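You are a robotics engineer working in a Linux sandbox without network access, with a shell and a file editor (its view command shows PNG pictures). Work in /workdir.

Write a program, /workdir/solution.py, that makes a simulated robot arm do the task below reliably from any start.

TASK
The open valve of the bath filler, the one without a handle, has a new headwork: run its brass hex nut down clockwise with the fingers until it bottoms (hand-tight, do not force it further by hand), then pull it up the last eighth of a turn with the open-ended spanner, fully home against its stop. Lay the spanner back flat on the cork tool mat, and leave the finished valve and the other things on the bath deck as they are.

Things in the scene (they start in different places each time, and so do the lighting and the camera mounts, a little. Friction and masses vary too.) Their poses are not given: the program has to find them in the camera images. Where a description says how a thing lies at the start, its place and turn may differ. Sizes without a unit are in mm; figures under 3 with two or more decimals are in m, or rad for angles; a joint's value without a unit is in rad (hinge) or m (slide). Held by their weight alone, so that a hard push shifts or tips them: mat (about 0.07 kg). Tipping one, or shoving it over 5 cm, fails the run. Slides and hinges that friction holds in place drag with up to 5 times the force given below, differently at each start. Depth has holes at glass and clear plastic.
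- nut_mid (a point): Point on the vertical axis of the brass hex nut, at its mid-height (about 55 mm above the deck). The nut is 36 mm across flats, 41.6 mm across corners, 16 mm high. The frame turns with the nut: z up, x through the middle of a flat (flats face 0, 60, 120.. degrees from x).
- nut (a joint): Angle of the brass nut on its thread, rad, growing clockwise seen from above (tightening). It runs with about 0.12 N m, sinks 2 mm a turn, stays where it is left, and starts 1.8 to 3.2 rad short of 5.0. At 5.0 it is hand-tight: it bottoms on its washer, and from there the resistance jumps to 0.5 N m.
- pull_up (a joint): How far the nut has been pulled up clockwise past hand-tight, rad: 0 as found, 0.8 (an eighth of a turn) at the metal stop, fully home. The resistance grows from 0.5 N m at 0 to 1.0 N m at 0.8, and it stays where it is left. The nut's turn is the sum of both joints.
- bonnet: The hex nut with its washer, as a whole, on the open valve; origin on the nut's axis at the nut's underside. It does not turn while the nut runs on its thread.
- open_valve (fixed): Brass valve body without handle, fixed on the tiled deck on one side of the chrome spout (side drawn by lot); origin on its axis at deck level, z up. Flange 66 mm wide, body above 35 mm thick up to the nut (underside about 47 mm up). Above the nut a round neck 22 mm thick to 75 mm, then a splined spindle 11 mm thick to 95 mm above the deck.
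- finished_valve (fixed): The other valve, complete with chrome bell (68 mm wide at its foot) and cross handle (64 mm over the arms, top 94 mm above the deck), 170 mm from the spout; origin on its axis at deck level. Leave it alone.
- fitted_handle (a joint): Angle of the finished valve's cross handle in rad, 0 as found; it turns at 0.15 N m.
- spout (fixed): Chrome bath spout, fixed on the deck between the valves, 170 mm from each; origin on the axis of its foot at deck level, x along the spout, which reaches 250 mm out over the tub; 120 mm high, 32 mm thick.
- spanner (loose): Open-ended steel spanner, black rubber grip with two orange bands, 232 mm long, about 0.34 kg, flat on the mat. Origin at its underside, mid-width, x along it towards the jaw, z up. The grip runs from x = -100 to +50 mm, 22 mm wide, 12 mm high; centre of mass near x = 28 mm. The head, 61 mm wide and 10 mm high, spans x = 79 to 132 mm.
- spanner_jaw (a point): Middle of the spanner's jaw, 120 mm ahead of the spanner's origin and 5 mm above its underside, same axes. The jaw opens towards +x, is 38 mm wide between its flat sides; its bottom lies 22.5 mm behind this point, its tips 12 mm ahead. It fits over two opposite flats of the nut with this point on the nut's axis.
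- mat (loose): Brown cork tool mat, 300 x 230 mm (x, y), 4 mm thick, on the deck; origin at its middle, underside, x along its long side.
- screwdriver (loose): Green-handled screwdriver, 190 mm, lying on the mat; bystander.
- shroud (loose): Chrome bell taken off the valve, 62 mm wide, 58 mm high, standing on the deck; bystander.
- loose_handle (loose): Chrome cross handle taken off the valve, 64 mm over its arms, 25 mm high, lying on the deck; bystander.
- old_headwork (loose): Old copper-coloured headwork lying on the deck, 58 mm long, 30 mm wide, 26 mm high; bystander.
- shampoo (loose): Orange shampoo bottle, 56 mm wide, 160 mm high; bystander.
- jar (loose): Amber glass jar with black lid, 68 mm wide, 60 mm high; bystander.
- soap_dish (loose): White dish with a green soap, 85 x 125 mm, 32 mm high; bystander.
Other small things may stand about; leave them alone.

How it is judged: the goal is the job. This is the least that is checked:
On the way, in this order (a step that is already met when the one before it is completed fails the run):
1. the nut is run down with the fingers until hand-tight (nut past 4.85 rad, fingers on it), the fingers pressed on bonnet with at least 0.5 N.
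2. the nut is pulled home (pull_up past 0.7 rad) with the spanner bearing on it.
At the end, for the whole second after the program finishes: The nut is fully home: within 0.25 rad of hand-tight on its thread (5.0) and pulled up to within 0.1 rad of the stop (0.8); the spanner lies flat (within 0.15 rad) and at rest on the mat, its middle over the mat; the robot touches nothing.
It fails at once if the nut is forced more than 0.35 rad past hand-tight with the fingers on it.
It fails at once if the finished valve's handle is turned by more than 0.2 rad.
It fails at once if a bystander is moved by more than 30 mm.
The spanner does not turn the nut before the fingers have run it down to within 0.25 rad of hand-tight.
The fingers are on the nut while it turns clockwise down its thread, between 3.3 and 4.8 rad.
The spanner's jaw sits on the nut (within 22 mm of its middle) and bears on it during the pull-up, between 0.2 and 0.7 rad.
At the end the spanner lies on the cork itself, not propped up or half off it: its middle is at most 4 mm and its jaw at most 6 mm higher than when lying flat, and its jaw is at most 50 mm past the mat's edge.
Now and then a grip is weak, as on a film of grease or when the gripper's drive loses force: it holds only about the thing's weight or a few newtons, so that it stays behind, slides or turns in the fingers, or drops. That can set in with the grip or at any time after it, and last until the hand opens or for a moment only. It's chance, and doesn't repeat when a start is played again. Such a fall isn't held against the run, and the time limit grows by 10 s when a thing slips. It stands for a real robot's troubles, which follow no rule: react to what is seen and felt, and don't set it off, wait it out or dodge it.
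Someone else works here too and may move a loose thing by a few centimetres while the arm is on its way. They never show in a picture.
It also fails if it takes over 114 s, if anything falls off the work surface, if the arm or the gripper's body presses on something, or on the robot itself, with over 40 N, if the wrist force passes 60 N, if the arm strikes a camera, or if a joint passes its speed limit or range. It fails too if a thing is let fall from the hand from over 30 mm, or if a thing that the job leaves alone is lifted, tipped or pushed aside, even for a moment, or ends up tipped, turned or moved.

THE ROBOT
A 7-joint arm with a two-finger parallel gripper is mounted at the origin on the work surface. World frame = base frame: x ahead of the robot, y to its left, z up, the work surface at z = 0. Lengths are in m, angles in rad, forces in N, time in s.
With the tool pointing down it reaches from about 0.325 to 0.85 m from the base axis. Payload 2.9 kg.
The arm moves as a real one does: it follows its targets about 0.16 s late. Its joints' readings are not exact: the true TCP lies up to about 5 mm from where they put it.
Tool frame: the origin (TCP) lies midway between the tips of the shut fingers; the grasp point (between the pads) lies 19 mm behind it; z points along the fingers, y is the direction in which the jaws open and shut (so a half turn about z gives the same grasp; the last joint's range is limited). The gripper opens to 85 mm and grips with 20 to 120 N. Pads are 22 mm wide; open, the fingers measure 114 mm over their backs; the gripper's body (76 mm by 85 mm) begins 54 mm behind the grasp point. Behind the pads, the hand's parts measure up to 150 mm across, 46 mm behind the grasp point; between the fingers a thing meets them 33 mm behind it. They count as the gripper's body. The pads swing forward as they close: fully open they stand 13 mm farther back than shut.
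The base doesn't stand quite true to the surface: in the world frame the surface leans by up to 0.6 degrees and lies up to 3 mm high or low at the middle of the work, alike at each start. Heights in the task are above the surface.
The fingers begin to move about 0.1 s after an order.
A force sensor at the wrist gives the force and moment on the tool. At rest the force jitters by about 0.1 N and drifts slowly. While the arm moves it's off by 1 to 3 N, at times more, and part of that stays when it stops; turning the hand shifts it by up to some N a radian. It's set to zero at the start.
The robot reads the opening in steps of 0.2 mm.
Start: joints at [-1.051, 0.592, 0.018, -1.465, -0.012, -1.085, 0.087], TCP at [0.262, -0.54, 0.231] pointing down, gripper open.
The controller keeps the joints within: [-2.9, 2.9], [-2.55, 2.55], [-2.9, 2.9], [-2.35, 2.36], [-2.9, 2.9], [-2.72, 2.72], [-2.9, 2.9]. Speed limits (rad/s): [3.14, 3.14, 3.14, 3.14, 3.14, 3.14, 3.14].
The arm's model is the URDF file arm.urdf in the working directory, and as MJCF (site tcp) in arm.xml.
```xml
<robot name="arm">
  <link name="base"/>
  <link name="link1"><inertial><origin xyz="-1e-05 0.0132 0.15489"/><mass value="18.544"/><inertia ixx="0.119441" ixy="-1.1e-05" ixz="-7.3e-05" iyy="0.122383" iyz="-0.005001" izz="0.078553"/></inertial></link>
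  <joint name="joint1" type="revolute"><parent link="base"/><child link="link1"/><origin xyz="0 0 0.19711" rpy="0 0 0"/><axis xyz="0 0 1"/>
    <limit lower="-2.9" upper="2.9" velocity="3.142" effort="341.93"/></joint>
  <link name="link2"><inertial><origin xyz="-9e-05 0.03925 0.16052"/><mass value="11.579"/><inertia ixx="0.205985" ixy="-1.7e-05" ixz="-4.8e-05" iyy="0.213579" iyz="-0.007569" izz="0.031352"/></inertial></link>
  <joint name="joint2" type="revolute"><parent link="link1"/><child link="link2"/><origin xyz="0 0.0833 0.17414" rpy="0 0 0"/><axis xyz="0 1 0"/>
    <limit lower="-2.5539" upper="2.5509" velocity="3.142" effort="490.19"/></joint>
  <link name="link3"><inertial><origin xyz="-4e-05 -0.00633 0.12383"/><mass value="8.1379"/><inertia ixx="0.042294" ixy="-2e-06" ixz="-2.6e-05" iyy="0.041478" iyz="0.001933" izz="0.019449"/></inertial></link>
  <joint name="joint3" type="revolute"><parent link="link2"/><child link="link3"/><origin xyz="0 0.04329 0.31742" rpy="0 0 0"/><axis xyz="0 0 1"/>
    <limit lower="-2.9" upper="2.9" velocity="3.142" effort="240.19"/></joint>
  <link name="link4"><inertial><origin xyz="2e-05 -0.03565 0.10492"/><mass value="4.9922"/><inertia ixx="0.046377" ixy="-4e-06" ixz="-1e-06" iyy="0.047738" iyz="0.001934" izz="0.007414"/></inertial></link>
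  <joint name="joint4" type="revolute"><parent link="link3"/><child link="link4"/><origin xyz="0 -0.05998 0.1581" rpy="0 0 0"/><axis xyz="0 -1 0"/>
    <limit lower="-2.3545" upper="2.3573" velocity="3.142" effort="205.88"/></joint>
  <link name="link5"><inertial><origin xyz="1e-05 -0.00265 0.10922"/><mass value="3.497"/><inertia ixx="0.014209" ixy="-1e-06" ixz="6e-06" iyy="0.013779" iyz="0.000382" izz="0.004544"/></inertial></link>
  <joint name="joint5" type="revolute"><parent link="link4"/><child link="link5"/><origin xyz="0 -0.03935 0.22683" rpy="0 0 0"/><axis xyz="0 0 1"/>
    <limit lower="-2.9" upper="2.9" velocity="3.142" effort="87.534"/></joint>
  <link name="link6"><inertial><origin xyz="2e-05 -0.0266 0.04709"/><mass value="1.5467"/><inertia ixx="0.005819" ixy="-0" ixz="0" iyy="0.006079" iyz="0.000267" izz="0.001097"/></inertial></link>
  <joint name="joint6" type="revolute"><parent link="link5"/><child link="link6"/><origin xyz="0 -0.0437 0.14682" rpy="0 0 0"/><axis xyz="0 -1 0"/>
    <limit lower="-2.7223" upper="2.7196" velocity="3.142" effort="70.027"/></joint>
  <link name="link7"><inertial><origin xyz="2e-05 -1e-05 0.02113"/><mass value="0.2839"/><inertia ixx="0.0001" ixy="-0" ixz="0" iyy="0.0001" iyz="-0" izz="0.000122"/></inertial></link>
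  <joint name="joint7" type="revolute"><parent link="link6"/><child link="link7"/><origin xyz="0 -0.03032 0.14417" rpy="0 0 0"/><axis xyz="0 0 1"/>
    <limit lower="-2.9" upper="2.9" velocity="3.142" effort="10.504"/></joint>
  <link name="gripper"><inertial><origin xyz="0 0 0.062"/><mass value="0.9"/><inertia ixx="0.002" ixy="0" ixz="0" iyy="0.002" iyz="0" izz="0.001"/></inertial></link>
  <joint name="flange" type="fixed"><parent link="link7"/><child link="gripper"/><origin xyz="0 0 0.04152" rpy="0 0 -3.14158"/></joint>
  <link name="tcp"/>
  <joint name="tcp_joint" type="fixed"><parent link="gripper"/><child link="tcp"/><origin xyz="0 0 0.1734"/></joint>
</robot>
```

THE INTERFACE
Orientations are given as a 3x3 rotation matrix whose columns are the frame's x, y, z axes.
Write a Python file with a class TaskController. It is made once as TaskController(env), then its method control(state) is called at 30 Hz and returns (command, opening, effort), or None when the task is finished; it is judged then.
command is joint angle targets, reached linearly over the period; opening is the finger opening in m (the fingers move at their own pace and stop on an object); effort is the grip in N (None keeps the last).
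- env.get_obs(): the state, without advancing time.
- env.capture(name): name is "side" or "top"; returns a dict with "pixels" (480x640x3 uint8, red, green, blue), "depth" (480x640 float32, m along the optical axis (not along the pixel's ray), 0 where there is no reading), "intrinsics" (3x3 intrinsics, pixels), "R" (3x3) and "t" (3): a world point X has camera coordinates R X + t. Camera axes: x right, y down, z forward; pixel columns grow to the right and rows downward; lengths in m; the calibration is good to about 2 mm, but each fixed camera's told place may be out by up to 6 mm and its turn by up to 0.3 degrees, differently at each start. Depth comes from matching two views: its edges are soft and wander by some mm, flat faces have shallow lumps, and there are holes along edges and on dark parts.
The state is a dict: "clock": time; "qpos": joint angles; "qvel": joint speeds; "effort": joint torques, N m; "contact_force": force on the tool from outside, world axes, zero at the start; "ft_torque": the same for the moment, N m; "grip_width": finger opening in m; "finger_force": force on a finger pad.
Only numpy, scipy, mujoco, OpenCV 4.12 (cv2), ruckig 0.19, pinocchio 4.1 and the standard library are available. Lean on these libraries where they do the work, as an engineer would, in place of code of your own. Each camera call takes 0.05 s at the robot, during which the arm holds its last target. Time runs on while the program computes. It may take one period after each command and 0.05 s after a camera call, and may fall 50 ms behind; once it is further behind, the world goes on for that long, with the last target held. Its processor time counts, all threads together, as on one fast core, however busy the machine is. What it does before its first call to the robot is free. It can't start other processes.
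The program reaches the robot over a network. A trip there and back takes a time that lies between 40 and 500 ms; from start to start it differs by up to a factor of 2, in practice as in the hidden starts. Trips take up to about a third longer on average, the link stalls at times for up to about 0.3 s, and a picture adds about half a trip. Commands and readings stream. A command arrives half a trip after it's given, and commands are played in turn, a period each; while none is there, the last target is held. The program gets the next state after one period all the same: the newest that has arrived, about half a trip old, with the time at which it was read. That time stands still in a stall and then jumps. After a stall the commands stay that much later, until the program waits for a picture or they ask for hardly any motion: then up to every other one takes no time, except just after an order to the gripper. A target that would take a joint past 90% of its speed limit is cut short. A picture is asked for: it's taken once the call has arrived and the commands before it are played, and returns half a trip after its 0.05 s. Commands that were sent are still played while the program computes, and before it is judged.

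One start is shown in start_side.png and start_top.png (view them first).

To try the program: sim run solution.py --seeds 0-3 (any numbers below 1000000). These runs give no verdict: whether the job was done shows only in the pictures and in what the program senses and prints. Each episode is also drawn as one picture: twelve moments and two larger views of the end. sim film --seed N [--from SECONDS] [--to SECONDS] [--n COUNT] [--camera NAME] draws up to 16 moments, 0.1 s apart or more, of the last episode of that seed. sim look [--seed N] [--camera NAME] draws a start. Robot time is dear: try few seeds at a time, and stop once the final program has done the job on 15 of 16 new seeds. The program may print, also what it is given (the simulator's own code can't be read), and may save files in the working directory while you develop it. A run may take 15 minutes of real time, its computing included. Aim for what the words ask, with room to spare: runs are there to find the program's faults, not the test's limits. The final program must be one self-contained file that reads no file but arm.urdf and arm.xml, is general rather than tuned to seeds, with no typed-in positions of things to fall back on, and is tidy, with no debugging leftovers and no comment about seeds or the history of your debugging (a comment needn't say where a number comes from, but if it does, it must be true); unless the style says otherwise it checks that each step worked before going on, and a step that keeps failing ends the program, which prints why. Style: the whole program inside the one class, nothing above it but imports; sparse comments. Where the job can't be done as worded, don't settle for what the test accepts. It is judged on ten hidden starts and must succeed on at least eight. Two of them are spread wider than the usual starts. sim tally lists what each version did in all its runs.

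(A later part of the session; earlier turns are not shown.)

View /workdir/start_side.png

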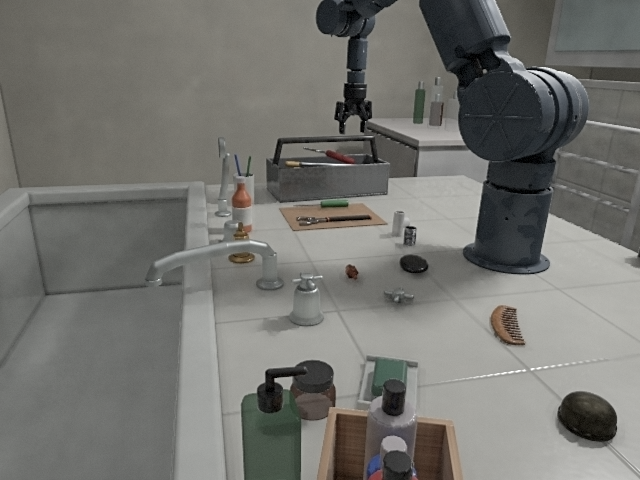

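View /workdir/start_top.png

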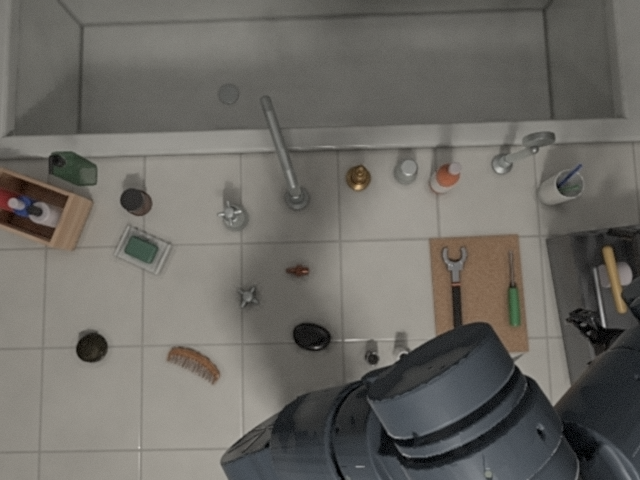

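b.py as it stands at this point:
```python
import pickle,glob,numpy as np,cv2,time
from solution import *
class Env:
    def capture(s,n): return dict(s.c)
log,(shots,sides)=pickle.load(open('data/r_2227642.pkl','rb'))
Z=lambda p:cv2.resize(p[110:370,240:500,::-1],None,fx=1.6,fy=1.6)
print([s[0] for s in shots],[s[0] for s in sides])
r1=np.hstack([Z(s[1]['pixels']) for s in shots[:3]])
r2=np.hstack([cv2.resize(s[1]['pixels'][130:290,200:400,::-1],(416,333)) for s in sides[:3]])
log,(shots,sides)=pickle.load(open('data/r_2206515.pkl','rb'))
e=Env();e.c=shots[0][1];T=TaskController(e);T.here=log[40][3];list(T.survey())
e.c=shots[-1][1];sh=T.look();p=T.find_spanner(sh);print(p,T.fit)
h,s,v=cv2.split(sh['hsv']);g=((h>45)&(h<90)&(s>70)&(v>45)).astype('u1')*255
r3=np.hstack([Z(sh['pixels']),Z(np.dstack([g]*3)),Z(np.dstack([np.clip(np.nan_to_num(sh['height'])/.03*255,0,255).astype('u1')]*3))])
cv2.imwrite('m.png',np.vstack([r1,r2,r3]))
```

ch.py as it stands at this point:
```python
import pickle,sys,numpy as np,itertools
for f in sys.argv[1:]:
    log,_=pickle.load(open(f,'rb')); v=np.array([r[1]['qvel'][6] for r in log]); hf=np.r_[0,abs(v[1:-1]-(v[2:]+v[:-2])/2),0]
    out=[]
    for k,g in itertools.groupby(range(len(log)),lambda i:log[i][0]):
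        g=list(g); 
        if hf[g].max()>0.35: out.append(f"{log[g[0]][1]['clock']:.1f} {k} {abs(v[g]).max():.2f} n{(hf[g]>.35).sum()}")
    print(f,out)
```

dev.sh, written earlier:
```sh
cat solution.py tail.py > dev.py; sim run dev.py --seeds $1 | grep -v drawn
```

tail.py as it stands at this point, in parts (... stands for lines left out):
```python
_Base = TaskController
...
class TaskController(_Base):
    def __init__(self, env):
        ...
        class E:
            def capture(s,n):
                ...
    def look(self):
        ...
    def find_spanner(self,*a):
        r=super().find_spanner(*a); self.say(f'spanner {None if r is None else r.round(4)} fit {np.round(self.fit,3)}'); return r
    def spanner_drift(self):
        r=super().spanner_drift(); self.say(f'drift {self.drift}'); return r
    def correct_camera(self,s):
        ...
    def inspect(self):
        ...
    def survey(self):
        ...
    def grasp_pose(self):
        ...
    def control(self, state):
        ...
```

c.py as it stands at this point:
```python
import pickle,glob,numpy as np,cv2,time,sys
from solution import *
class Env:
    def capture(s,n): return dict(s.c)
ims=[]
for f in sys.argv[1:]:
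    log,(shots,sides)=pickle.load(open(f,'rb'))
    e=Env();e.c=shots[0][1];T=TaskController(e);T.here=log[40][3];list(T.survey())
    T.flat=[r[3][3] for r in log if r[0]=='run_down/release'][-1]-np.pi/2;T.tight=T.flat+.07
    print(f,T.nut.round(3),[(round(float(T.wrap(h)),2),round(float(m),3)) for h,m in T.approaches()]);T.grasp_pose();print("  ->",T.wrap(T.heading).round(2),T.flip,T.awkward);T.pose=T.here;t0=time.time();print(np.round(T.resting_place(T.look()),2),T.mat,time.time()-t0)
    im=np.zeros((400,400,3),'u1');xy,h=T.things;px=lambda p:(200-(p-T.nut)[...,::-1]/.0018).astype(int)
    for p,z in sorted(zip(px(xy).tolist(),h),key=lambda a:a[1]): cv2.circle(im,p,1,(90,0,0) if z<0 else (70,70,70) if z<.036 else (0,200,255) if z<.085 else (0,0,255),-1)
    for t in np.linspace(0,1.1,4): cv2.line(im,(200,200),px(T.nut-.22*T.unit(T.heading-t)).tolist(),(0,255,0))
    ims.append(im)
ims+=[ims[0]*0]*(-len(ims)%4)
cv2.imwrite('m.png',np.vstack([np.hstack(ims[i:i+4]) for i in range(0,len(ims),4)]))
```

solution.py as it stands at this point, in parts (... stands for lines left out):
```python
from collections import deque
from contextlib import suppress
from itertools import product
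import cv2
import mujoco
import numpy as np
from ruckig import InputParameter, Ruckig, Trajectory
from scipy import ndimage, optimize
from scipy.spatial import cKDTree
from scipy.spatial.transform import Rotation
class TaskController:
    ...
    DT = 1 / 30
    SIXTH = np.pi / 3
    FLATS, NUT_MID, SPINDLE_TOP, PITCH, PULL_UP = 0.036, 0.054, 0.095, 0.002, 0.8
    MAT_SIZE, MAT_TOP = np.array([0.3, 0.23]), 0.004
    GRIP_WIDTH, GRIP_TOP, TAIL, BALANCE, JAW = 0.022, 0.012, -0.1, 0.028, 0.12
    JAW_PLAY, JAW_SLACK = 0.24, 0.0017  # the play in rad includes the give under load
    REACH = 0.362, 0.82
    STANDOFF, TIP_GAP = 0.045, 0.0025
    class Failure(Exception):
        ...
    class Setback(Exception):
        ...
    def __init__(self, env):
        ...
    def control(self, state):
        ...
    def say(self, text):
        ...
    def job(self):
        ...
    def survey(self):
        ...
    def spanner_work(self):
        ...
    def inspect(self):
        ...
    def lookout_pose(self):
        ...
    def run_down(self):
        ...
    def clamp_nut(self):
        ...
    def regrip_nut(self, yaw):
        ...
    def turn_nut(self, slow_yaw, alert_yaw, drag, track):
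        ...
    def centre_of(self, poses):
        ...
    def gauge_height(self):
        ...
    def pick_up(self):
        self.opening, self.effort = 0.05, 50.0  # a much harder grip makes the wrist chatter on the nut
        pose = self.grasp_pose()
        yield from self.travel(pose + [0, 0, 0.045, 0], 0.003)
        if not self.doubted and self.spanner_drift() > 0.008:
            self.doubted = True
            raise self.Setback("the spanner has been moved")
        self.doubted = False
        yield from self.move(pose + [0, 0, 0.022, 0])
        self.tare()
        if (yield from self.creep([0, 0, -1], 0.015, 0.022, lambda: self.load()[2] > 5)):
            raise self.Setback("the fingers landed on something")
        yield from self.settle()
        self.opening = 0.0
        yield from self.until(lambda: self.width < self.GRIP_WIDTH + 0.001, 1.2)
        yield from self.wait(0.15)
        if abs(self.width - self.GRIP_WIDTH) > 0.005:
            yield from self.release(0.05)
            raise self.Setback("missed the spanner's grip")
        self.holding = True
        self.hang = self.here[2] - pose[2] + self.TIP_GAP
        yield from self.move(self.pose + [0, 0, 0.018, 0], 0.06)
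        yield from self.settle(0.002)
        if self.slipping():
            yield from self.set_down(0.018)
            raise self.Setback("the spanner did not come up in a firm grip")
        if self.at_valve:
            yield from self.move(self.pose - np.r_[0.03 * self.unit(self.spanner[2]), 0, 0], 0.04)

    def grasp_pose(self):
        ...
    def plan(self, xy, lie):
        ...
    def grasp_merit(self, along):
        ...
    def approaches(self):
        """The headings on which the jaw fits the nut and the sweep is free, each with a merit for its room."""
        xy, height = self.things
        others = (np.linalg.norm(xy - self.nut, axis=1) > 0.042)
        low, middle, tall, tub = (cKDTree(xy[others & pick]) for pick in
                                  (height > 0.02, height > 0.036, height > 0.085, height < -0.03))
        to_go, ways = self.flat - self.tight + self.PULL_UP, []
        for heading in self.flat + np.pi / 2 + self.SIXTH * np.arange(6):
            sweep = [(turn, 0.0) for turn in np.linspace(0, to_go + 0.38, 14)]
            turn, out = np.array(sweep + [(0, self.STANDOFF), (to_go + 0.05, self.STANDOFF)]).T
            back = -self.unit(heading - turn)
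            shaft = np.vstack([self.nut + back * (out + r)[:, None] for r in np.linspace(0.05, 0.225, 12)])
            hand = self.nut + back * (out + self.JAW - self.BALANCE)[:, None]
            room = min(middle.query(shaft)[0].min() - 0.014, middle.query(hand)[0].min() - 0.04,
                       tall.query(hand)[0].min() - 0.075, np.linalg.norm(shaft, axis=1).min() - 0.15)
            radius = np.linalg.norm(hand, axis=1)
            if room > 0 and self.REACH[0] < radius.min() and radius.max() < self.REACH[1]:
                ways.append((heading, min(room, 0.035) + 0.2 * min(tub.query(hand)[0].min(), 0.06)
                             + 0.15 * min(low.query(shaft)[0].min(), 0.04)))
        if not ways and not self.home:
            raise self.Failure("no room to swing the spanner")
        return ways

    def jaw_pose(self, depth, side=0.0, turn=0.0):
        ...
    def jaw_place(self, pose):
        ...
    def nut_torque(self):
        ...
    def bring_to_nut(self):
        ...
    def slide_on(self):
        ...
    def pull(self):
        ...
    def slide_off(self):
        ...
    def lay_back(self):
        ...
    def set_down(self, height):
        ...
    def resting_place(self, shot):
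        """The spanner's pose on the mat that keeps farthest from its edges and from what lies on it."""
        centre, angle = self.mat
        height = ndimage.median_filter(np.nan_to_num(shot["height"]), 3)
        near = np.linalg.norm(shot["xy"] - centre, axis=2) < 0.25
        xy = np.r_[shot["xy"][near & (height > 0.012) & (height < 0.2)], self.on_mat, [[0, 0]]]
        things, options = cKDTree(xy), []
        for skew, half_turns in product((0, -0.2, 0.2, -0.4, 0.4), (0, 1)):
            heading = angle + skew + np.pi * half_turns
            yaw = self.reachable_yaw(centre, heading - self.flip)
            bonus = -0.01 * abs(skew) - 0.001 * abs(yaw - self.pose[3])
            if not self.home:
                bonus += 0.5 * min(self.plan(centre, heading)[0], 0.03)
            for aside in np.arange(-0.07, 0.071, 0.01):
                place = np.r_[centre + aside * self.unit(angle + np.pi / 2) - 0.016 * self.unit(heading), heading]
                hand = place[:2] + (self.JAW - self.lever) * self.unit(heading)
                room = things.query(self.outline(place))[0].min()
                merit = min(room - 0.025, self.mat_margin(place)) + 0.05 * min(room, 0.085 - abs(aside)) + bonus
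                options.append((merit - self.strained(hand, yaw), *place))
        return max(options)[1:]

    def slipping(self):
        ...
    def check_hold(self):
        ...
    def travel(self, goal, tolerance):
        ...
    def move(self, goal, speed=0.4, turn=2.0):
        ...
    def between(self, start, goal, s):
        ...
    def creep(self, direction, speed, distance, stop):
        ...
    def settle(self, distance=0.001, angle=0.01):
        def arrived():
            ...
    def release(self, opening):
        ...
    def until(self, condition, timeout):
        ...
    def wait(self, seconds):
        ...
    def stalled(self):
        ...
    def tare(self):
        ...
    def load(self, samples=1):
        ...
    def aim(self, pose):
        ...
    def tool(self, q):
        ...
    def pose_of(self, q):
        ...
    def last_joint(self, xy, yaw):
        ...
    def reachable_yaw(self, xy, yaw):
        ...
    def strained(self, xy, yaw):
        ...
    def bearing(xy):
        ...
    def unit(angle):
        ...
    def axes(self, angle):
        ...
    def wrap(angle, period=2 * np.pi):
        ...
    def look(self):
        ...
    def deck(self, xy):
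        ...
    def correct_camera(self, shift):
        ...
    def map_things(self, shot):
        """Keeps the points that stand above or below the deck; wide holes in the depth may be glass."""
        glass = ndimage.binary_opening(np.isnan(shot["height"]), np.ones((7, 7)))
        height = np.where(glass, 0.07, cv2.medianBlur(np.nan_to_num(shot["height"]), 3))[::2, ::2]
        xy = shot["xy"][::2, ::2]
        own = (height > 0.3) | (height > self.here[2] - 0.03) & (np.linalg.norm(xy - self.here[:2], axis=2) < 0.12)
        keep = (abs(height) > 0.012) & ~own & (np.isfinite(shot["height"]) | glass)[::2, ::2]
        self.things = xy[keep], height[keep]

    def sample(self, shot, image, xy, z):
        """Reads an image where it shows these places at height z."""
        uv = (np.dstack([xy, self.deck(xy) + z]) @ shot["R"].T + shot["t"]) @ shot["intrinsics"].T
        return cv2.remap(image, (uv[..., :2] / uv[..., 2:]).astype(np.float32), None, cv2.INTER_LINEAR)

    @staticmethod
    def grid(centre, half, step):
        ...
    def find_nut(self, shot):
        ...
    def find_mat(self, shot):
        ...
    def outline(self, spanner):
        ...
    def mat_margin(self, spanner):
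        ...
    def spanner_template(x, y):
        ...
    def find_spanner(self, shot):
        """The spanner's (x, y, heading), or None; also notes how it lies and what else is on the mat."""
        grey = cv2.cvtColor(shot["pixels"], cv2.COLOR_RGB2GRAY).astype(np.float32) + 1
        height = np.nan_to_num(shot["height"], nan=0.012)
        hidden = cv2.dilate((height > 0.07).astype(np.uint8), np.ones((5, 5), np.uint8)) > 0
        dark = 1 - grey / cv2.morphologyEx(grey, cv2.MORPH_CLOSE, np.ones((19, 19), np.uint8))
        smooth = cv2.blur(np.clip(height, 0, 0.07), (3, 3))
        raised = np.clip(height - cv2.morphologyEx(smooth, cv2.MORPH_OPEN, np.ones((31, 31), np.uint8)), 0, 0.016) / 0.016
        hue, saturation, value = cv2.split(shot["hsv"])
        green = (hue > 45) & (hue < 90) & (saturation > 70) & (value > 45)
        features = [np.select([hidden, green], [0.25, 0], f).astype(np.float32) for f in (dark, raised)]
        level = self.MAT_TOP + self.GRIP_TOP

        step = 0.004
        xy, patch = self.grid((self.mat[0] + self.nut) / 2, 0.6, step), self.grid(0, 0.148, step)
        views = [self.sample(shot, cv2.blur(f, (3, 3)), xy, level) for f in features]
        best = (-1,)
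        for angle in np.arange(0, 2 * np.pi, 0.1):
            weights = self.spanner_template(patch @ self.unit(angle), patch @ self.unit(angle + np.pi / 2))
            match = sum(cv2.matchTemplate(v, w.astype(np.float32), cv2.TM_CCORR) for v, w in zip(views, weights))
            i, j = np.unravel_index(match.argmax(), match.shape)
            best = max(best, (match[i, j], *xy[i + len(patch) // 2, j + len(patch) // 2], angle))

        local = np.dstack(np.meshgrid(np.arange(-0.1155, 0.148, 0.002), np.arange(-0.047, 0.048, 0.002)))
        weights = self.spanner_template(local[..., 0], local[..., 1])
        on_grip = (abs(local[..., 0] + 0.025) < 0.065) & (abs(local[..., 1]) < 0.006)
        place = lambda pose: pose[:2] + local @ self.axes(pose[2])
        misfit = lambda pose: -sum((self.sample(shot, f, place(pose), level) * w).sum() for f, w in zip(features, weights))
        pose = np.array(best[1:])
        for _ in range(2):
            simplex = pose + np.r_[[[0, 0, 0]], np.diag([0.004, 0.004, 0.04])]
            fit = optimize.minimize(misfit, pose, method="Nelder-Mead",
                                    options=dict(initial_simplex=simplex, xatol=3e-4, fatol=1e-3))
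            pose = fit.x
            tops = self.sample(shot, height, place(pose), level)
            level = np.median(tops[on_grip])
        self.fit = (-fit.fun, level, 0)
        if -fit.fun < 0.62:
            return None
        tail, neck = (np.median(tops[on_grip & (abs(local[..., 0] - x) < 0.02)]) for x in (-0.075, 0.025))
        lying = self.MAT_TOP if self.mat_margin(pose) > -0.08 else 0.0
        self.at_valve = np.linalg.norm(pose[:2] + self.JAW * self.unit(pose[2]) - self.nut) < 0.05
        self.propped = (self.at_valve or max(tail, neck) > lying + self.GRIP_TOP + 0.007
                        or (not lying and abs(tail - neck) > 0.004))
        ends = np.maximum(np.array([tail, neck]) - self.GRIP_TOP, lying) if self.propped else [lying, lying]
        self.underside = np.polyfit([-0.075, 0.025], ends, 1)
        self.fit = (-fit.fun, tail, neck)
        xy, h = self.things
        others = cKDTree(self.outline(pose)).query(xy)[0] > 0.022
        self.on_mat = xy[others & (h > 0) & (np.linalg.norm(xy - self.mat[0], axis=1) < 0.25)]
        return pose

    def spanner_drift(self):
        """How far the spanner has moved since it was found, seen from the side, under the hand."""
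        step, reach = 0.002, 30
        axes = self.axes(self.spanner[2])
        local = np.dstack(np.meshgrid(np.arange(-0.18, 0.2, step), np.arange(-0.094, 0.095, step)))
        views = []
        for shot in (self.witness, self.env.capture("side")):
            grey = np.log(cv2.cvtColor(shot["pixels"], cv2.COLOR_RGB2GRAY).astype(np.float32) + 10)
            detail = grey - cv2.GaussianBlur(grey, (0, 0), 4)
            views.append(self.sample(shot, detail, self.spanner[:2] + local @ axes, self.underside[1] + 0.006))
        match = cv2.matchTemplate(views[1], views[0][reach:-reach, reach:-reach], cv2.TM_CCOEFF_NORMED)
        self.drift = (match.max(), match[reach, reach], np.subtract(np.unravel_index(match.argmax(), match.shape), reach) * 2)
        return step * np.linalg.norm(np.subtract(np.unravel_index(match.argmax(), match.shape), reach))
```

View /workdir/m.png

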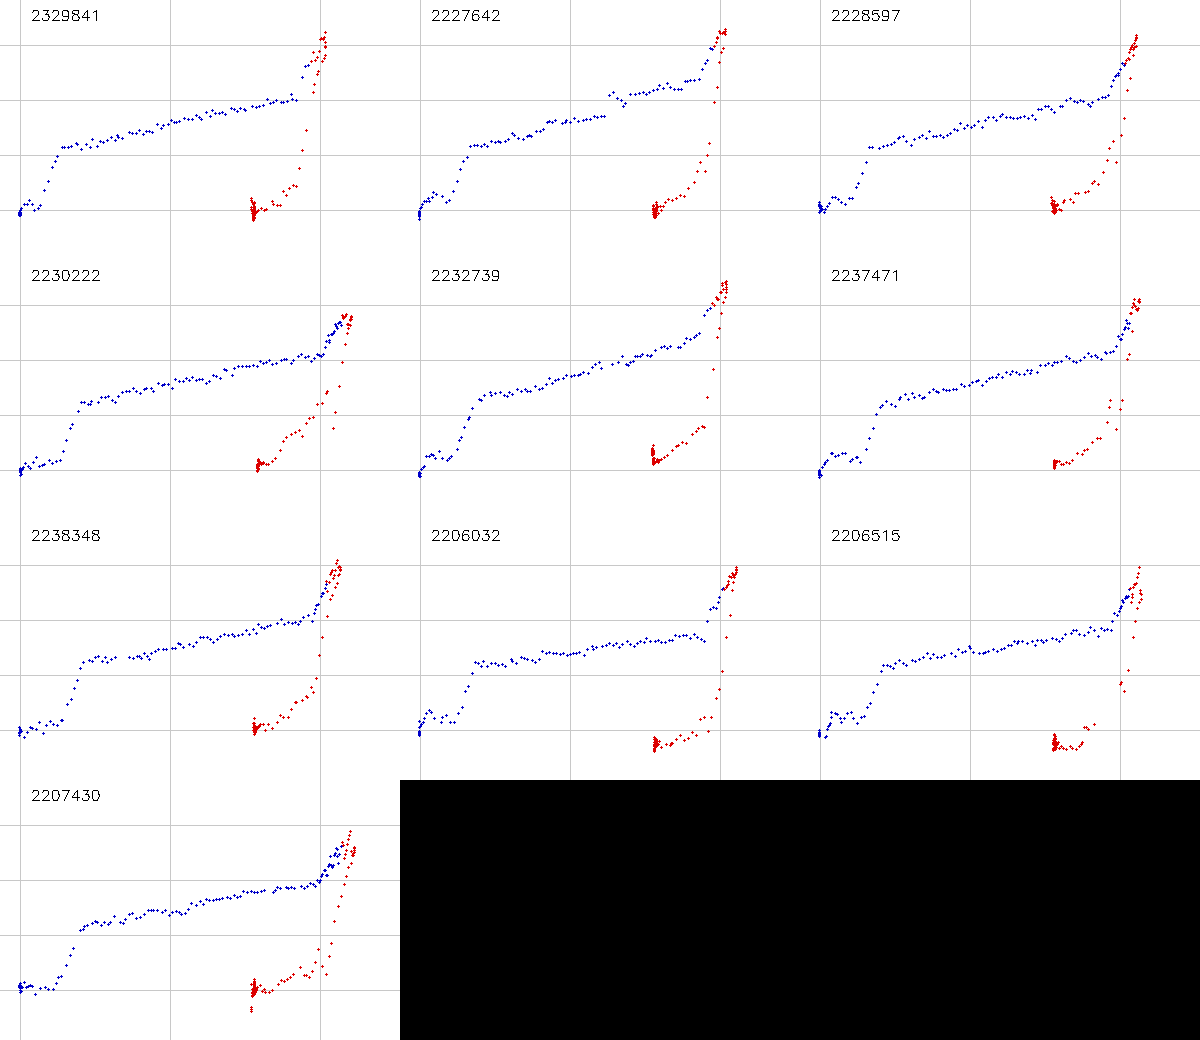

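```bash
cd /workdir; python - <<'E'
exec(open('ed.py').read())
span("        for skew, half_turns in product","        return max(options)[1:]",'''        for skew, half_turns, aside in product((0, -0.2, 0.2, -0.4, 0.4), (0, 1), np.arange(-0.07, 0.071, 0.01)):
            heading = angle + skew + np.pi * half_turns
            place = np.r_[centre + aside * self.unit(angle + np.pi / 2) - 0.016 * self.unit(heading), heading]
            hand = place[:2] + (self.JAW - self.lever) * self.unit(heading)
            yaw = self.reachable_yaw(hand, heading - self.flip)
            room = things.query(self.outline(place))[0].min()
            merit = (min(room - 0.025, self.mat_margin(place), 0.025) + 0.05 * min(room, 0.085 - abs(aside))
                     - 0.01 * abs(skew) - 0.001 * abs(yaw - self.pose[3]) - self.strained(hand, yaw))
            if not self.home and merit > 0:
                grasp = place[:2] + self.BALANCE * self.unit(heading)
                merit += np.clip(min(self.plan(grasp, heading + slack)[0] for slack in (-0.06, 0.06)), 0, 0.035)
            options.append((merit, *place))
''')
rep("        self.drift = (match.max(), match[reach, reach], np.subtract(np.unravel_index(match.argmax(), match.shape), reach) * 2)\n        return step * np.linalg.norm(np.subtract(np.unravel_index(match.argmax(), match.shape), reach))",
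"        shift = step * np.subtract(np.unravel_index(match.argmax(), match.shape), reach)\n        self.drift = (match.max(), match[reach, reach], shift)\n        return np.linalg.norm(shift) > 0.007 or match[reach, reach] < 0.8")
rep("self.spanner_drift() > 0.008","self.spanner_moved()")
rep('''def spanner_drift(self):
        """How far the spanner has moved''','''def spanner_moved(self):
        """Whether the spanner has moved''')
save()
E
sed -i 's/spanner_drift/spanner_moved/g' tail.py; sed -i 's/T.wrap(T.heading).round(2)/round(T.wrap(T.heading),2)/' c.py; python c.py data/r_2210* data/r_2227* 
cat > b.py <<'E'
import pickle,glob,numpy as np,cv2,time
from solution import *
class Env:
    def capture(s,n): return dict(s.c if n=='top' else s.s)
for f in sorted(glob.glob('data/r_22[0-3]*')):
    log,(shots,sides)=pickle.load(open(f,'rb'))
    e=Env();e.c=shots[0][1];e.s=sides[0][1];T=TaskController(e);T.here=log[40][3];list(T.survey());o=[]
    for t,s in sides[1:]: e.s=s; o.append((bool(T.spanner_moved()),round(float(T.drift[1]),2),(T.drift[2]*1e3).round().tolist()))
    print(f,o)
E
python b.py
```

```text
data/r_2210034.pkl [0.524 0.006] [(0.43, 0.047), (1.48, 0.053)]
  -> 0.0 3.141592653589793 True
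[ 0.46 -0.4   3.04] (array([ 0.43987244, -0.34760374]), np.float64(0.09939643731810605)) 0.0774538516998291
data/r_2227642.pkl [ 0.588 -0.04 ] [(0.57, 0.047), (1.61, 0.053)]
  -> 0.0 3.141592653589793 True
[ 0.49 -0.18  3.  ] (array([ 0.47811037, -0.24344039]), np.float64(0.056471315584964654)) 0.07629895210266113
data/r_2206032.pkl [(False, 0.99, [0.0, 0.0]), (True, -0.47, [44.0, -16.0])]
data/r_2206515.pkl [(False, 0.99, [0.0, 0.0]), (True, -0.28, [58.0, -24.0])]
data/r_2207430.pkl [(False, 0.99, [0.0, 0.0]), (True, -0.28, [-42.0, 60.0])]
data/r_2210034.pkl [(False, 0.99, [0.0, 0.0]), (False, 0.96, [-2.0, 0.0]), (False, 0.96, [-2.0, 0.0]), (True, -0.37, [34.0, 2.0])]
data/r_2227642.pkl [(False, 0.96, [0.0, 0.0]), (True, 0.08, [18.0, 6.0])]
data/r_2228597.pkl [(False, 0.97, [0.0, 0.0]), (True, -0.15, [-42.0, 60.0])]
data/r_2230222.pkl [(False, 0.98, [0.0, 0.0]), (True, -0.28, [-42.0, 20.0])]
data/r_2232739.pkl [(False, 0.95, [0.0, 0.0]), (True, -0.12, [60.0, -24.0])]
data/r_2237471.pkl [(False, 0.98, [0.0, 0.0]), (True, 0.66, [-2.0, -12.0])]
data/r_2238348.pkl [(False, 0.99, [0.0, 0.0]), (True, 0.0, [-36.0, 60.0])]
```

```bash
cd /workdir; sh dev.sh 20-27 | tee out.txt | grep -v -e shift -e 'drift.*\[0., 0.\]' -e printed -e ' spanner \['; python ch.py $(grep -o 'data/r.*pkl' out.txt) | grep -v '\[\]'
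```

```text
seed 20: ran (71.74 s, 0.5 s of it while the program computed)
  peaks (forces smoothed over 0.04 s; joint_speed as a share of its limit): {'wrist_N': 19.74, 'joint_speed': 0.64}
    [ 27.8 s] hand-tight after 3.11 rad
    [ 32.9 s] ways [(-0.52, 0.047), (0.52, 0.047), (-2.62, 0.04)] -> -0.52 flip 3 awkward False lever 0.092
    [ 49.3 s] jaw on the nut, 92 mm from the hand
    [ 53.2 s] at the stop with 1.5 N m, +0.05 rad from where it was expected
    [ 68.5 s] seen turn past tight 0.86 believed 0.80 margin 0.032
    [ 68.5 s] CHANGED [] mat moved 2
    [ 68.5 s] done: the nut is home and the spanner lies on the mat
    data/r_2343858.pkl
seed 21: ran (69.62 s, 0.49 s of it while the program computed)
  peaks (forces smoothed over 0.04 s; joint_speed as a share of its limit): {'wrist_N': 30.95, 'joint_speed': 0.51}
    [ 25.9 s] hand-tight after 2.93 rad
    [ 32.2 s] ways [(-0.51, 0.047), (0.53, 0.047)] -> -0.51 flip 0 awkward False lever 0.092
    [ 47.6 s] jaw on the nut, 91 mm from the hand
    [ 51.8 s] at the stop with 1.3 N m, +0.07 rad from where it was expected
    [ 66.5 s] seen turn past tight 0.83 believed 0.80 margin 0.033
    [ 66.5 s] CHANGED [([0.81, 0.34], 15)] mat moved 2
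    [ 66.5 s] done: the nut is home and the spanner lies on the mat
    data/r_2343514.pkl
seed 22: ran (70.68 s, 0.46 s of it while the program computed)
  peaks (forces smoothed over 0.04 s; joint_speed as a share of its limit): {'wrist_N': 19.84, 'joint_speed': 0.53}
    [ 27.2 s] hand-tight after 2.74 rad
    [ 33.0 s] ways [(-0.12, 0.047), (0.93, 0.047), (-2.21, 0.049)] -> -0.12 flip 0 awkward False lever 0.092
    [ 49.6 s] jaw on the nut, 88 mm from the hand
    [ 53.2 s] at the stop with 1.4 N m, -0.03 rad from where it was expected
    [ 67.2 s] seen turn past tight 0.77 believed 0.80 margin 0.023
    [ 67.2 s] CHANGED [] mat moved 1
    [ 67.2 s] done: the nut is home and the spanner lies on the mat
    data/r_2344823.pkl
seed 23: ran (64.27 s, 0.4 s of it while the program computed)
  peaks (forces smoothed over 0.04 s; joint_speed as a share of its limit): {'wrist_N': 29.55, 'joint_speed': 0.64}
    [ 22.5 s] hand-tight after 2.58 rad
    [ 28.1 s] ways [(0.08, 0.029), (1.13, 0.032)] -> 1.13 flip 0 awkward False lever 0.092
    [ 42.9 s] jaw on the nut, 90 mm from the hand
    [ 46.9 s] at the stop with 1.3 N m, +0.06 rad from where it was expected
    [ 61.1 s] seen turn past tight 0.77 believed 0.80 margin 0.029
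    [ 61.1 s] CHANGED [] mat moved 0
    [ 61.1 s] done: the nut is home and the spanner lies on the mat
    data/r_2346123.pkl
seed 24: ran (67.29 s, 0.46 s of it while the program computed)
  peaks (forces smoothed over 0.04 s; joint_speed as a share of its limit): {'wrist_N': 25.68, 'joint_speed': 0.64}
    [ 24.8 s] hand-tight after 3.18 rad
    [ 30.2 s] ways [(0.38, 0.041), (-2.76, 0.047)] -> -2.76 flip 3 awkward False lever 0.092
    [ 45.8 s] jaw on the nut, 90 mm from the hand
    [ 49.9 s] at the stop with 1.3 N m, +0.06 rad from where it was expected
    [ 63.9 s] seen turn past tight 0.80 believed 0.80 margin 0.016
    [ 63.9 s] CHANGED [([0.81, 0.73], 15)] mat moved 0
    [ 63.9 s] done: the nut is home and the spanner lies on the mat
    data/r_2352646.pkl
seed 25: ran (58.22 s, 0.41 s of it while the program computed)
  peaks (forces smoothed over 0.04 s; joint_speed as a share of its limit): {'wrist_N': 21.89, 'joint_speed': 0.64}
    [ 17.6 s] hand-tight after 2.11 rad
    [ 22.0 s] ways [(2.24, 0.016), (-2.99, 0.015)] -> 2.24 flip 0 awkward False lever 0.082
    [ 37.6 s] jaw on the nut, 81 mm from the hand
    [ 41.5 s] at the stop with 1.3 N m, +0.03 rad from where it was expected
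    [ 54.9 s] seen turn past tight 0.76 believed 0.80 margin 0.011
    [ 54.9 s] CHANGED [([0.83, -0.01], 31), ([0.84, 0.28], 16)] mat moved 0
    [ 54.9 s] done: the nut is home and the spanner lies on the mat
    data/r_2354684.pkl
seed 26: ran (89.62 s, 0.67 s of it while the program computed)
  peaks (forces smoothed over 0.04 s; joint_speed as a share of its limit): {'wrist_N': 25.51, 'joint_speed': 0.64}
    [ 22.1 s] hand-tight after 2.50 rad
    [ 27.1 s] ways [(-1.98, 0.047), (-0.93, 0.05)] -> 0.00 flip 0 awkward True lever 0.092
    [ 47.0 s] seen turn past tight 0.12 believed 0.08 margin 0.015
    [ 47.0 s] CHANGED [] mat moved 1
    [ 47.0 s] ways [(-1.98, 0.047), (-0.93, 0.05)] -> -0.93 flip 3 awkward False lever 0.092
    [ 52.9 s] drift (np.float32(0.91727513), np.float32(0.91480684), array([0.002, 0.   ]))
    [ 66.4 s] jaw on the nut, 89 mm from the hand
    [ 70.5 s] at the stop with 1.3 N m, +0.07 rad from where it was expected
    [ 85.9 s] seen turn past tight 0.85 believed 0.80 margin 0.031
    [ 85.9 s] CHANGED [([0.83, -0.2], 15)] mat moved 1
    [ 85.9 s] done: the nut is home and the spanner lies on the mat
    data/r_2357125.pkl
seed 27: ran (64.08 s, 0.44 s of it while the program computed)
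  peaks (forces smoothed over 0.04 s; joint_speed as a share of its limit): {'wrist_N': 29.45, 'joint_speed': 0.59}
    [ 20.1 s] hand-tight after 1.98 rad
    [ 25.7 s] ways [(0.2, 0.017), (1.25, 0.027), (-2.94, 0.047)] -> 1.25 flip 0 awkward False lever 0.092
    [ 41.3 s] jaw on the nut, 88 mm from the hand
    [ 45.5 s] at the stop with 1.4 N m, +0.08 rad from where it was expected
    [ 60.5 s] seen turn past tight 0.84 believed 0.80 margin 0.030
    [ 60.5 s] CHANGED [] mat moved 0
    [ 60.5 s] done: the nut is home and the spanner lies on the mat
    data/r_2357739.pkl
8 run
data/r_2352646.pkl ['24.8 run_down/release 0.41 n1']
```

```bash
cd /workdir; cat > ba.py <<'E'
import pickle,sys,numpy as np,cv2
rows=[]
for f in sys.argv[1:]:
    log,(sh,_)=pickle.load(open(f,'rb')); a,b=sh[0][1]['pixels'][110:400,80:560,::-1],sh[-1][1]['pixels'][110:400,80:560,::-1]
    d=np.clip(abs(cv2.GaussianBlur(a,(0,0),1).astype(int)-cv2.GaussianBlur(b,(0,0),1))*4,0,255).astype('u1')
    rows.append(np.hstack([a,b,d]))
cv2.imwrite('m.png',np.vstack(rows))
E
python ba.py data/r_2352646.pkl data/r_2354684.pkl data/r_2357125.pkl data/r_2346123.pkl data/r_2344823.pkl; cp m.png m1.png; sed -i 's/;T.pose=T.here.*$//' c.py; python c.py data/r_2352646.pkl data/r_2354684.pkl data/r_2357125.pkl data/r_2346123.pkl
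```

View /workdir/m1.png

View /workdir/m.png

```text
data/r_2352646.pkl [ 0.649 -0.026] [(0.37, 0.038), (-2.77, 0.047)]
  -> -2.77 3.141592653589793 False
data/r_2354684.pkl [ 0.443 -0.089] [(2.23, 0.02)]
  -> 2.23 3.141592653589793 False
data/r_2357125.pkl [0.415 0.193] [(-2.0, 0.047), (-0.95, 0.05)]
  -> 0.0 0.0 True
data/r_2346123.pkl [ 0.656 -0.105] [(0.07, 0.027), (1.12, 0.033)]
  -> 1.12 0.0 False
```

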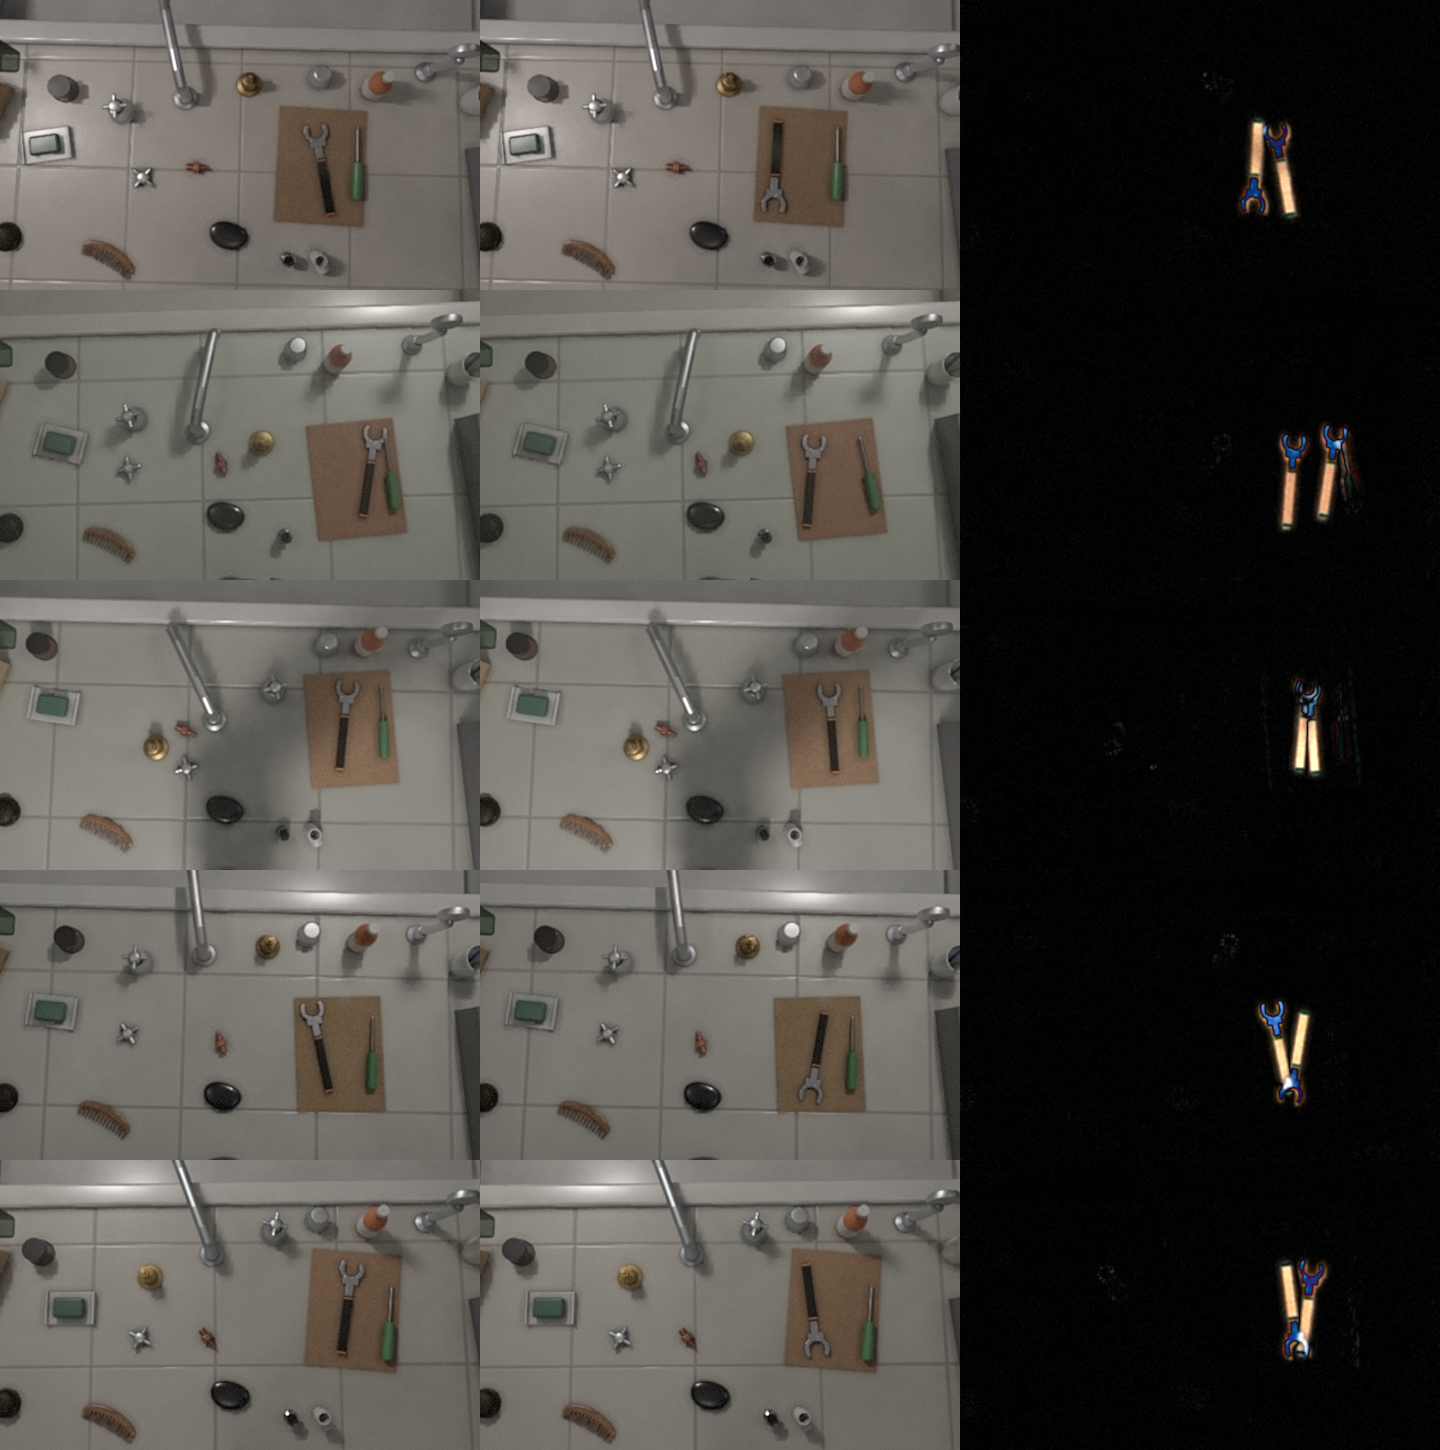

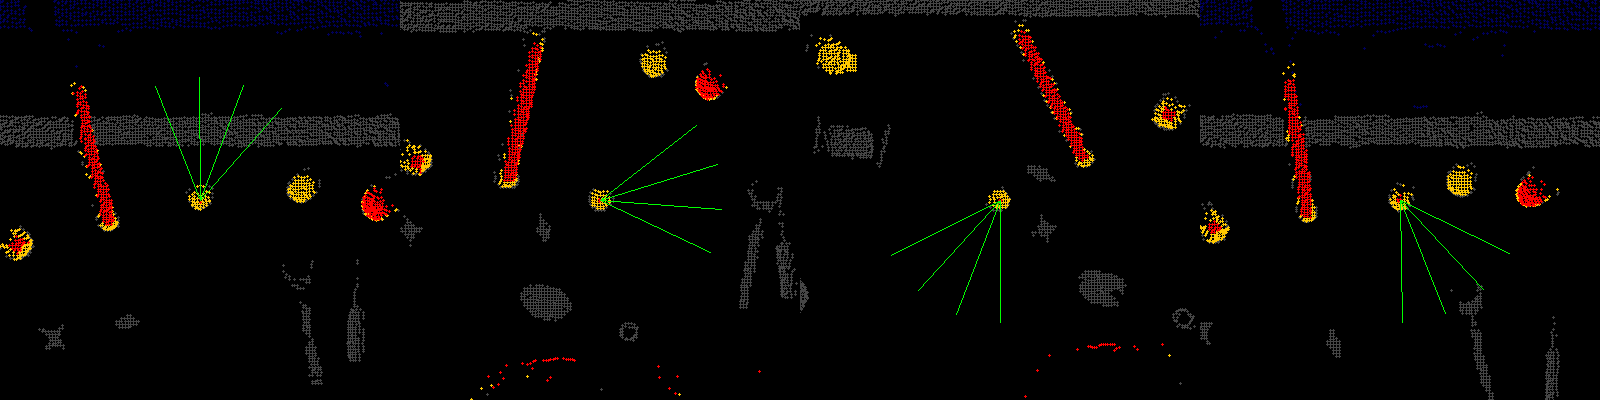

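```bash
cd /workdir; cat > d.py <<'E'
import pickle,glob,numpy as np,cv2,time,sys
from solution import *
class Env:
    def capture(s,n): return dict(s.c)
ims=[]
for f in sys.argv[1:]:
    log,(shots,sides)=pickle.load(open(f,'rb'))
    e=Env();e.c=shots[0][1];T=TaskController(e);T.here=log[40][3];list(T.survey())
    T.flat=[r[3][3] for r in log if r[0]=='run_down/release'][-1]-np.pi/2;T.tight=T.flat+.07
    T.grasp_pose()
    t,s,pl=[x for x in shots if x[0]<[r[1]['clock'] for r in log if r[0].startswith('lay_back/set')][-1]][-1]
    sh=(s['R'].T@(shots[0][1]['t']-s['t'])); T.correct_camera(sh); T.shift*=0; T.nut=T.nut+sh[:2]
    i=min(range(len(log)),key=lambda i:abs(log[i][1]['clock']-t)); T.here=T.pose=log[i][3]; e.c=s; shot=T.look(); m=T.find_mat(shot); T.home=True
    p=np.array(T.resting_place(shot)); print(f,m is not None,p.round(2),T.mat_margin(p).round(3),[(round(float(T.wrap(h)),2),round(float(m),3)) for h,m in T.ways])
    im=np.zeros((300,300,3),'u1');px=lambda p:(150-(p-T.mat[0])[...,::-1]/.0018).astype(int)
    h=ndimage.median_filter(np.nan_to_num(shot['height']),3);k=(h>.012)&(h<.2)
    for q in px(shot['xy'][k]).tolist(): cv2.circle(im,q,0,(0,200,255))
    for q in px(T.on_mat).tolist(): cv2.circle(im,q,1,(255,0,0))
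    for q in px(T.outline(p)).tolist(): cv2.circle(im,q,2,(0,255,0))
    xy,h=T.things
    for q in px(xy[h>.036]).tolist(): cv2.circle(im,q,1,(0,0,255))
    cv2.polylines(im,[px(T.mat[0]+np.array([[1,1],[1,-1],[-1,-1],[-1,1]])*T.MAT_SIZE/2@T.axes(T.mat[1]))],True,(200,200,200))
    ims.append(im)
ims+=[ims[0]*0]*(-len(ims)%4)
cv2.imwrite('m.png',np.vstack([np.hstack(ims[i:i+4]) for i in range(0,len(ims),4)]))
E
python d.py data/r_23[45]*
```

View /workdir/m.png

```text
data/r_2343514.pkl True [ 0.43 -0.21  6.21] 0.034 [(-0.53, 0.047), (0.52, 0.047)]
data/r_2343858.pkl True [ 0.43 -0.34  6.17] 0.034 [(-0.54, 0.047), (0.51, 0.047), (-2.64, 0.033)]
data/r_2344823.pkl True [ 0.49 -0.25  3.25] 0.021 [(-0.12, 0.047), (0.93, 0.047), (-2.21, 0.045), (-1.17, 0.012)]
data/r_2346123.pkl True [ 0.39 -0.29  2.98] 0.03 [(0.07, 0.027), (1.12, 0.033)]
data/r_2352646.pkl True [ 0.46 -0.16  3.11] 0.015 [(0.37, 0.038), (-2.77, 0.047)]
data/r_2354684.pkl False [ 0.36 -0.26  3.21] 0.015 [(2.23, 0.02)]
data/r_2357125.pkl True [ 0.49 -0.25  3.42] 0.021 [(-2.0, 0.047), (-0.95, 0.05)]
data/r_2357739.pkl True [ 0.38 -0.27  6.23] 0.034 [(0.18, 0.015), (1.23, 0.029), (-2.96, 0.048)]
```

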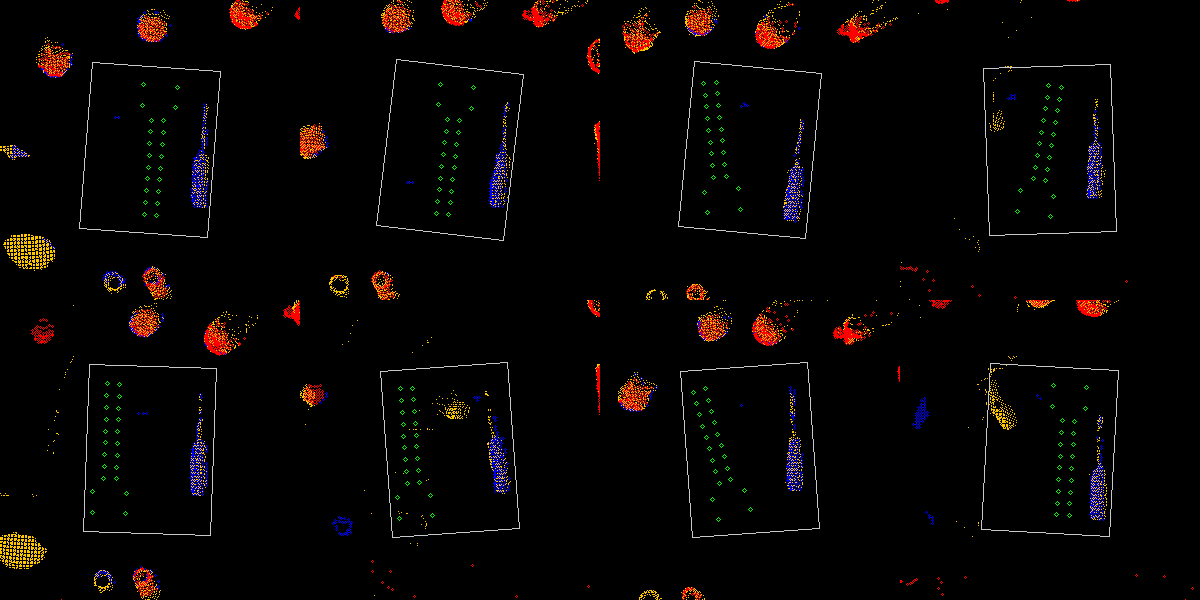

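```bash
cd /workdir; python - <<'E'
exec(open('ed.py').read())
span("        height = ndimage.median_filter(np.nan_to_num(shot","        things, options =",'''        height = cv2.medianBlur(np.nan_to_num(shot["height"]), 3)
        lying = (height > 0.012) & ~ndimage.maximum_filter(height > 0.045, 15)
        xy = np.r_[shot["xy"][lying & (np.linalg.norm(shot["xy"] - centre, axis=2) < 0.25)], self.on_mat, [[0, 0]]]
''')
rep("cKDTree(self.outline(pose)).query(xy)[0] > 0.022","cKDTree(np.r_[self.outline(pose), [pose[:2] + 0.1 * self.unit(pose[2])]]).query(xy)[0] > 0.022")
span("        height = np.where(glass","    def sample",'''        xy, height = shot["xy"], np.where(glass, 0.07, cv2.medianBlur(np.nan_to_num(shot["height"]), 3))
        arm = (height > 0.3) | (height > self.here[2] - 0.03) & (np.linalg.norm(xy - self.here[:2], axis=2) < 0.12)
        keep = (abs(height) > 0.012) & (np.isfinite(shot["height"]) | glass) & ~ndimage.maximum_filter(arm, 11)
        self.things = xy[::2, ::2][keep[::2, ::2]], height[::2, ::2][keep[::2, ::2]]

''')
rep("height > 0.036, height > 0.085","height > 0.039, height > 0.085")
save()
s=open('solution.py').read()
s=s.replace("            radius = np.linalg.norm(hand, axis=1)\n","            radius = np.linalg.norm(hand, axis=1)\n            dd,ii=middle.query(shaft);print('   ',round(float(self.wrap(heading)),2),np.round([dd.min()-.014,middle.query(hand)[0].min()-.04,tall.query(hand)[0].min()-.075,np.linalg.norm(shaft,axis=1).min()-.15,radius.min()],3),middle.data[ii[dd.argmin()]].round(2))\n")
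open('sol2.py','w').write(s)
E
python d.py data/r_23[45]*; cp m.png m1.png; sed 's/from solution/from sol2/' d.py > d2.py; python d2.py data/r_2354684.pkl data/r_2357739.pkl data/r_2346123.pkl
```

```text
data/r_2343514.pkl True [ 0.43 -0.19  6.21] 0.034 [(-0.53, 0.047), (0.52, 0.047)]
data/r_2343858.pkl True [ 0.47 -0.32  3.03] 0.034 [(-0.54, 0.047), (0.51, 0.047), (-2.64, 0.042)]
data/r_2344823.pkl True [ 0.46 -0.3   6.19] 0.034 [(-0.12, 0.047), (0.93, 0.047), (-2.21, 0.047), (-1.17, 0.012)]
data/r_2346123.pkl True [ 0.36 -0.28  0.04] 0.034 [(0.07, 0.027), (1.12, 0.033)]
data/r_2352646.pkl True [ 0.46 -0.21  3.11] 0.034 [(0.37, 0.038), (-2.77, 0.047)]
data/r_2354684.pkl False [ 0.36 -0.31  3.21] 0.034 [(2.23, 0.02)]
data/r_2357125.pkl True [ 0.46 -0.3   0.08] 0.034 [(-2.0, 0.047), (-0.95, 0.05)]
data/r_2357739.pkl True [ 0.38 -0.23  6.23] 0.034 [(0.18, 0.015), (1.23, 0.029), (-2.96, 0.048)]
    0.14 [0.096 0.072 0.043 0.066 0.326] [0.47 0.07]
    1.18 [0.161 0.161 0.131 0.093 0.348] [0.48 0.06]
    2.23 [0.005 0.087 0.053 0.288 0.438] [ 0.63 -0.29]
    -3.01 [-0.003  0.071  0.036  0.339  0.522] [ 0.66 -0.26]
    -1.96 [-0.013 -0.016 -0.051  0.314  0.478] [0.51 0.08]
    -0.91 [-0.013 -0.018 -0.047  0.155  0.36 ] [0.49 0.08]
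data/r_2354684.pkl False [ 0.36 -0.31  3.21] 0.034 [(2.23, 0.02)]
    0.18 [0.016 0.03  0.003 0.268 0.542] [0.6 0.1]
    1.23 [0.031 0.011 0.049 0.304 0.559] [ 0.66 -0.22]
    2.28 [-0.013 -0.017  0.036  0.487  0.649] [ 0.65 -0.3 ]
    -2.96 [0.062 0.052 0.1   0.557 0.737] [ 0.71 -0.22]
    -1.91 [-0.013  0.013 -0.021  0.538  0.703] [0.75 0.16]
    -0.87 [-0.013 -0.007 -0.042  0.37   0.585] [0.62 0.12]
data/r_2357739.pkl True [ 0.38 -0.23  6.23] 0.034 [(0.18, 0.015), (1.23, 0.029), (-2.96, 0.048)]
    -0.98 [-0.014 -0.013 -0.048  0.368  0.579] [0.66 0.06]
    0.07 [0.036 0.036 0.009 0.256 0.532] [0.62 0.05]
    1.12 [0.041 0.015 0.034 0.294 0.548] [ 0.67 -0.2 ]
    2.17 [-0.013 -0.039  0.009  0.473  0.638] [ 0.67 -0.22]
    -3.07 [-0.007 -0.03   0.063  0.547  0.727] [ 0.71 -0.2 ]
    -2.02 [-0.013  0.001 -0.034  0.531  0.697] [0.75 0.08]
data/r_2346123.pkl True [ 0.36 -0.28  0.04] 0.034 [(0.07, 0.027), (1.12, 0.033)]
```

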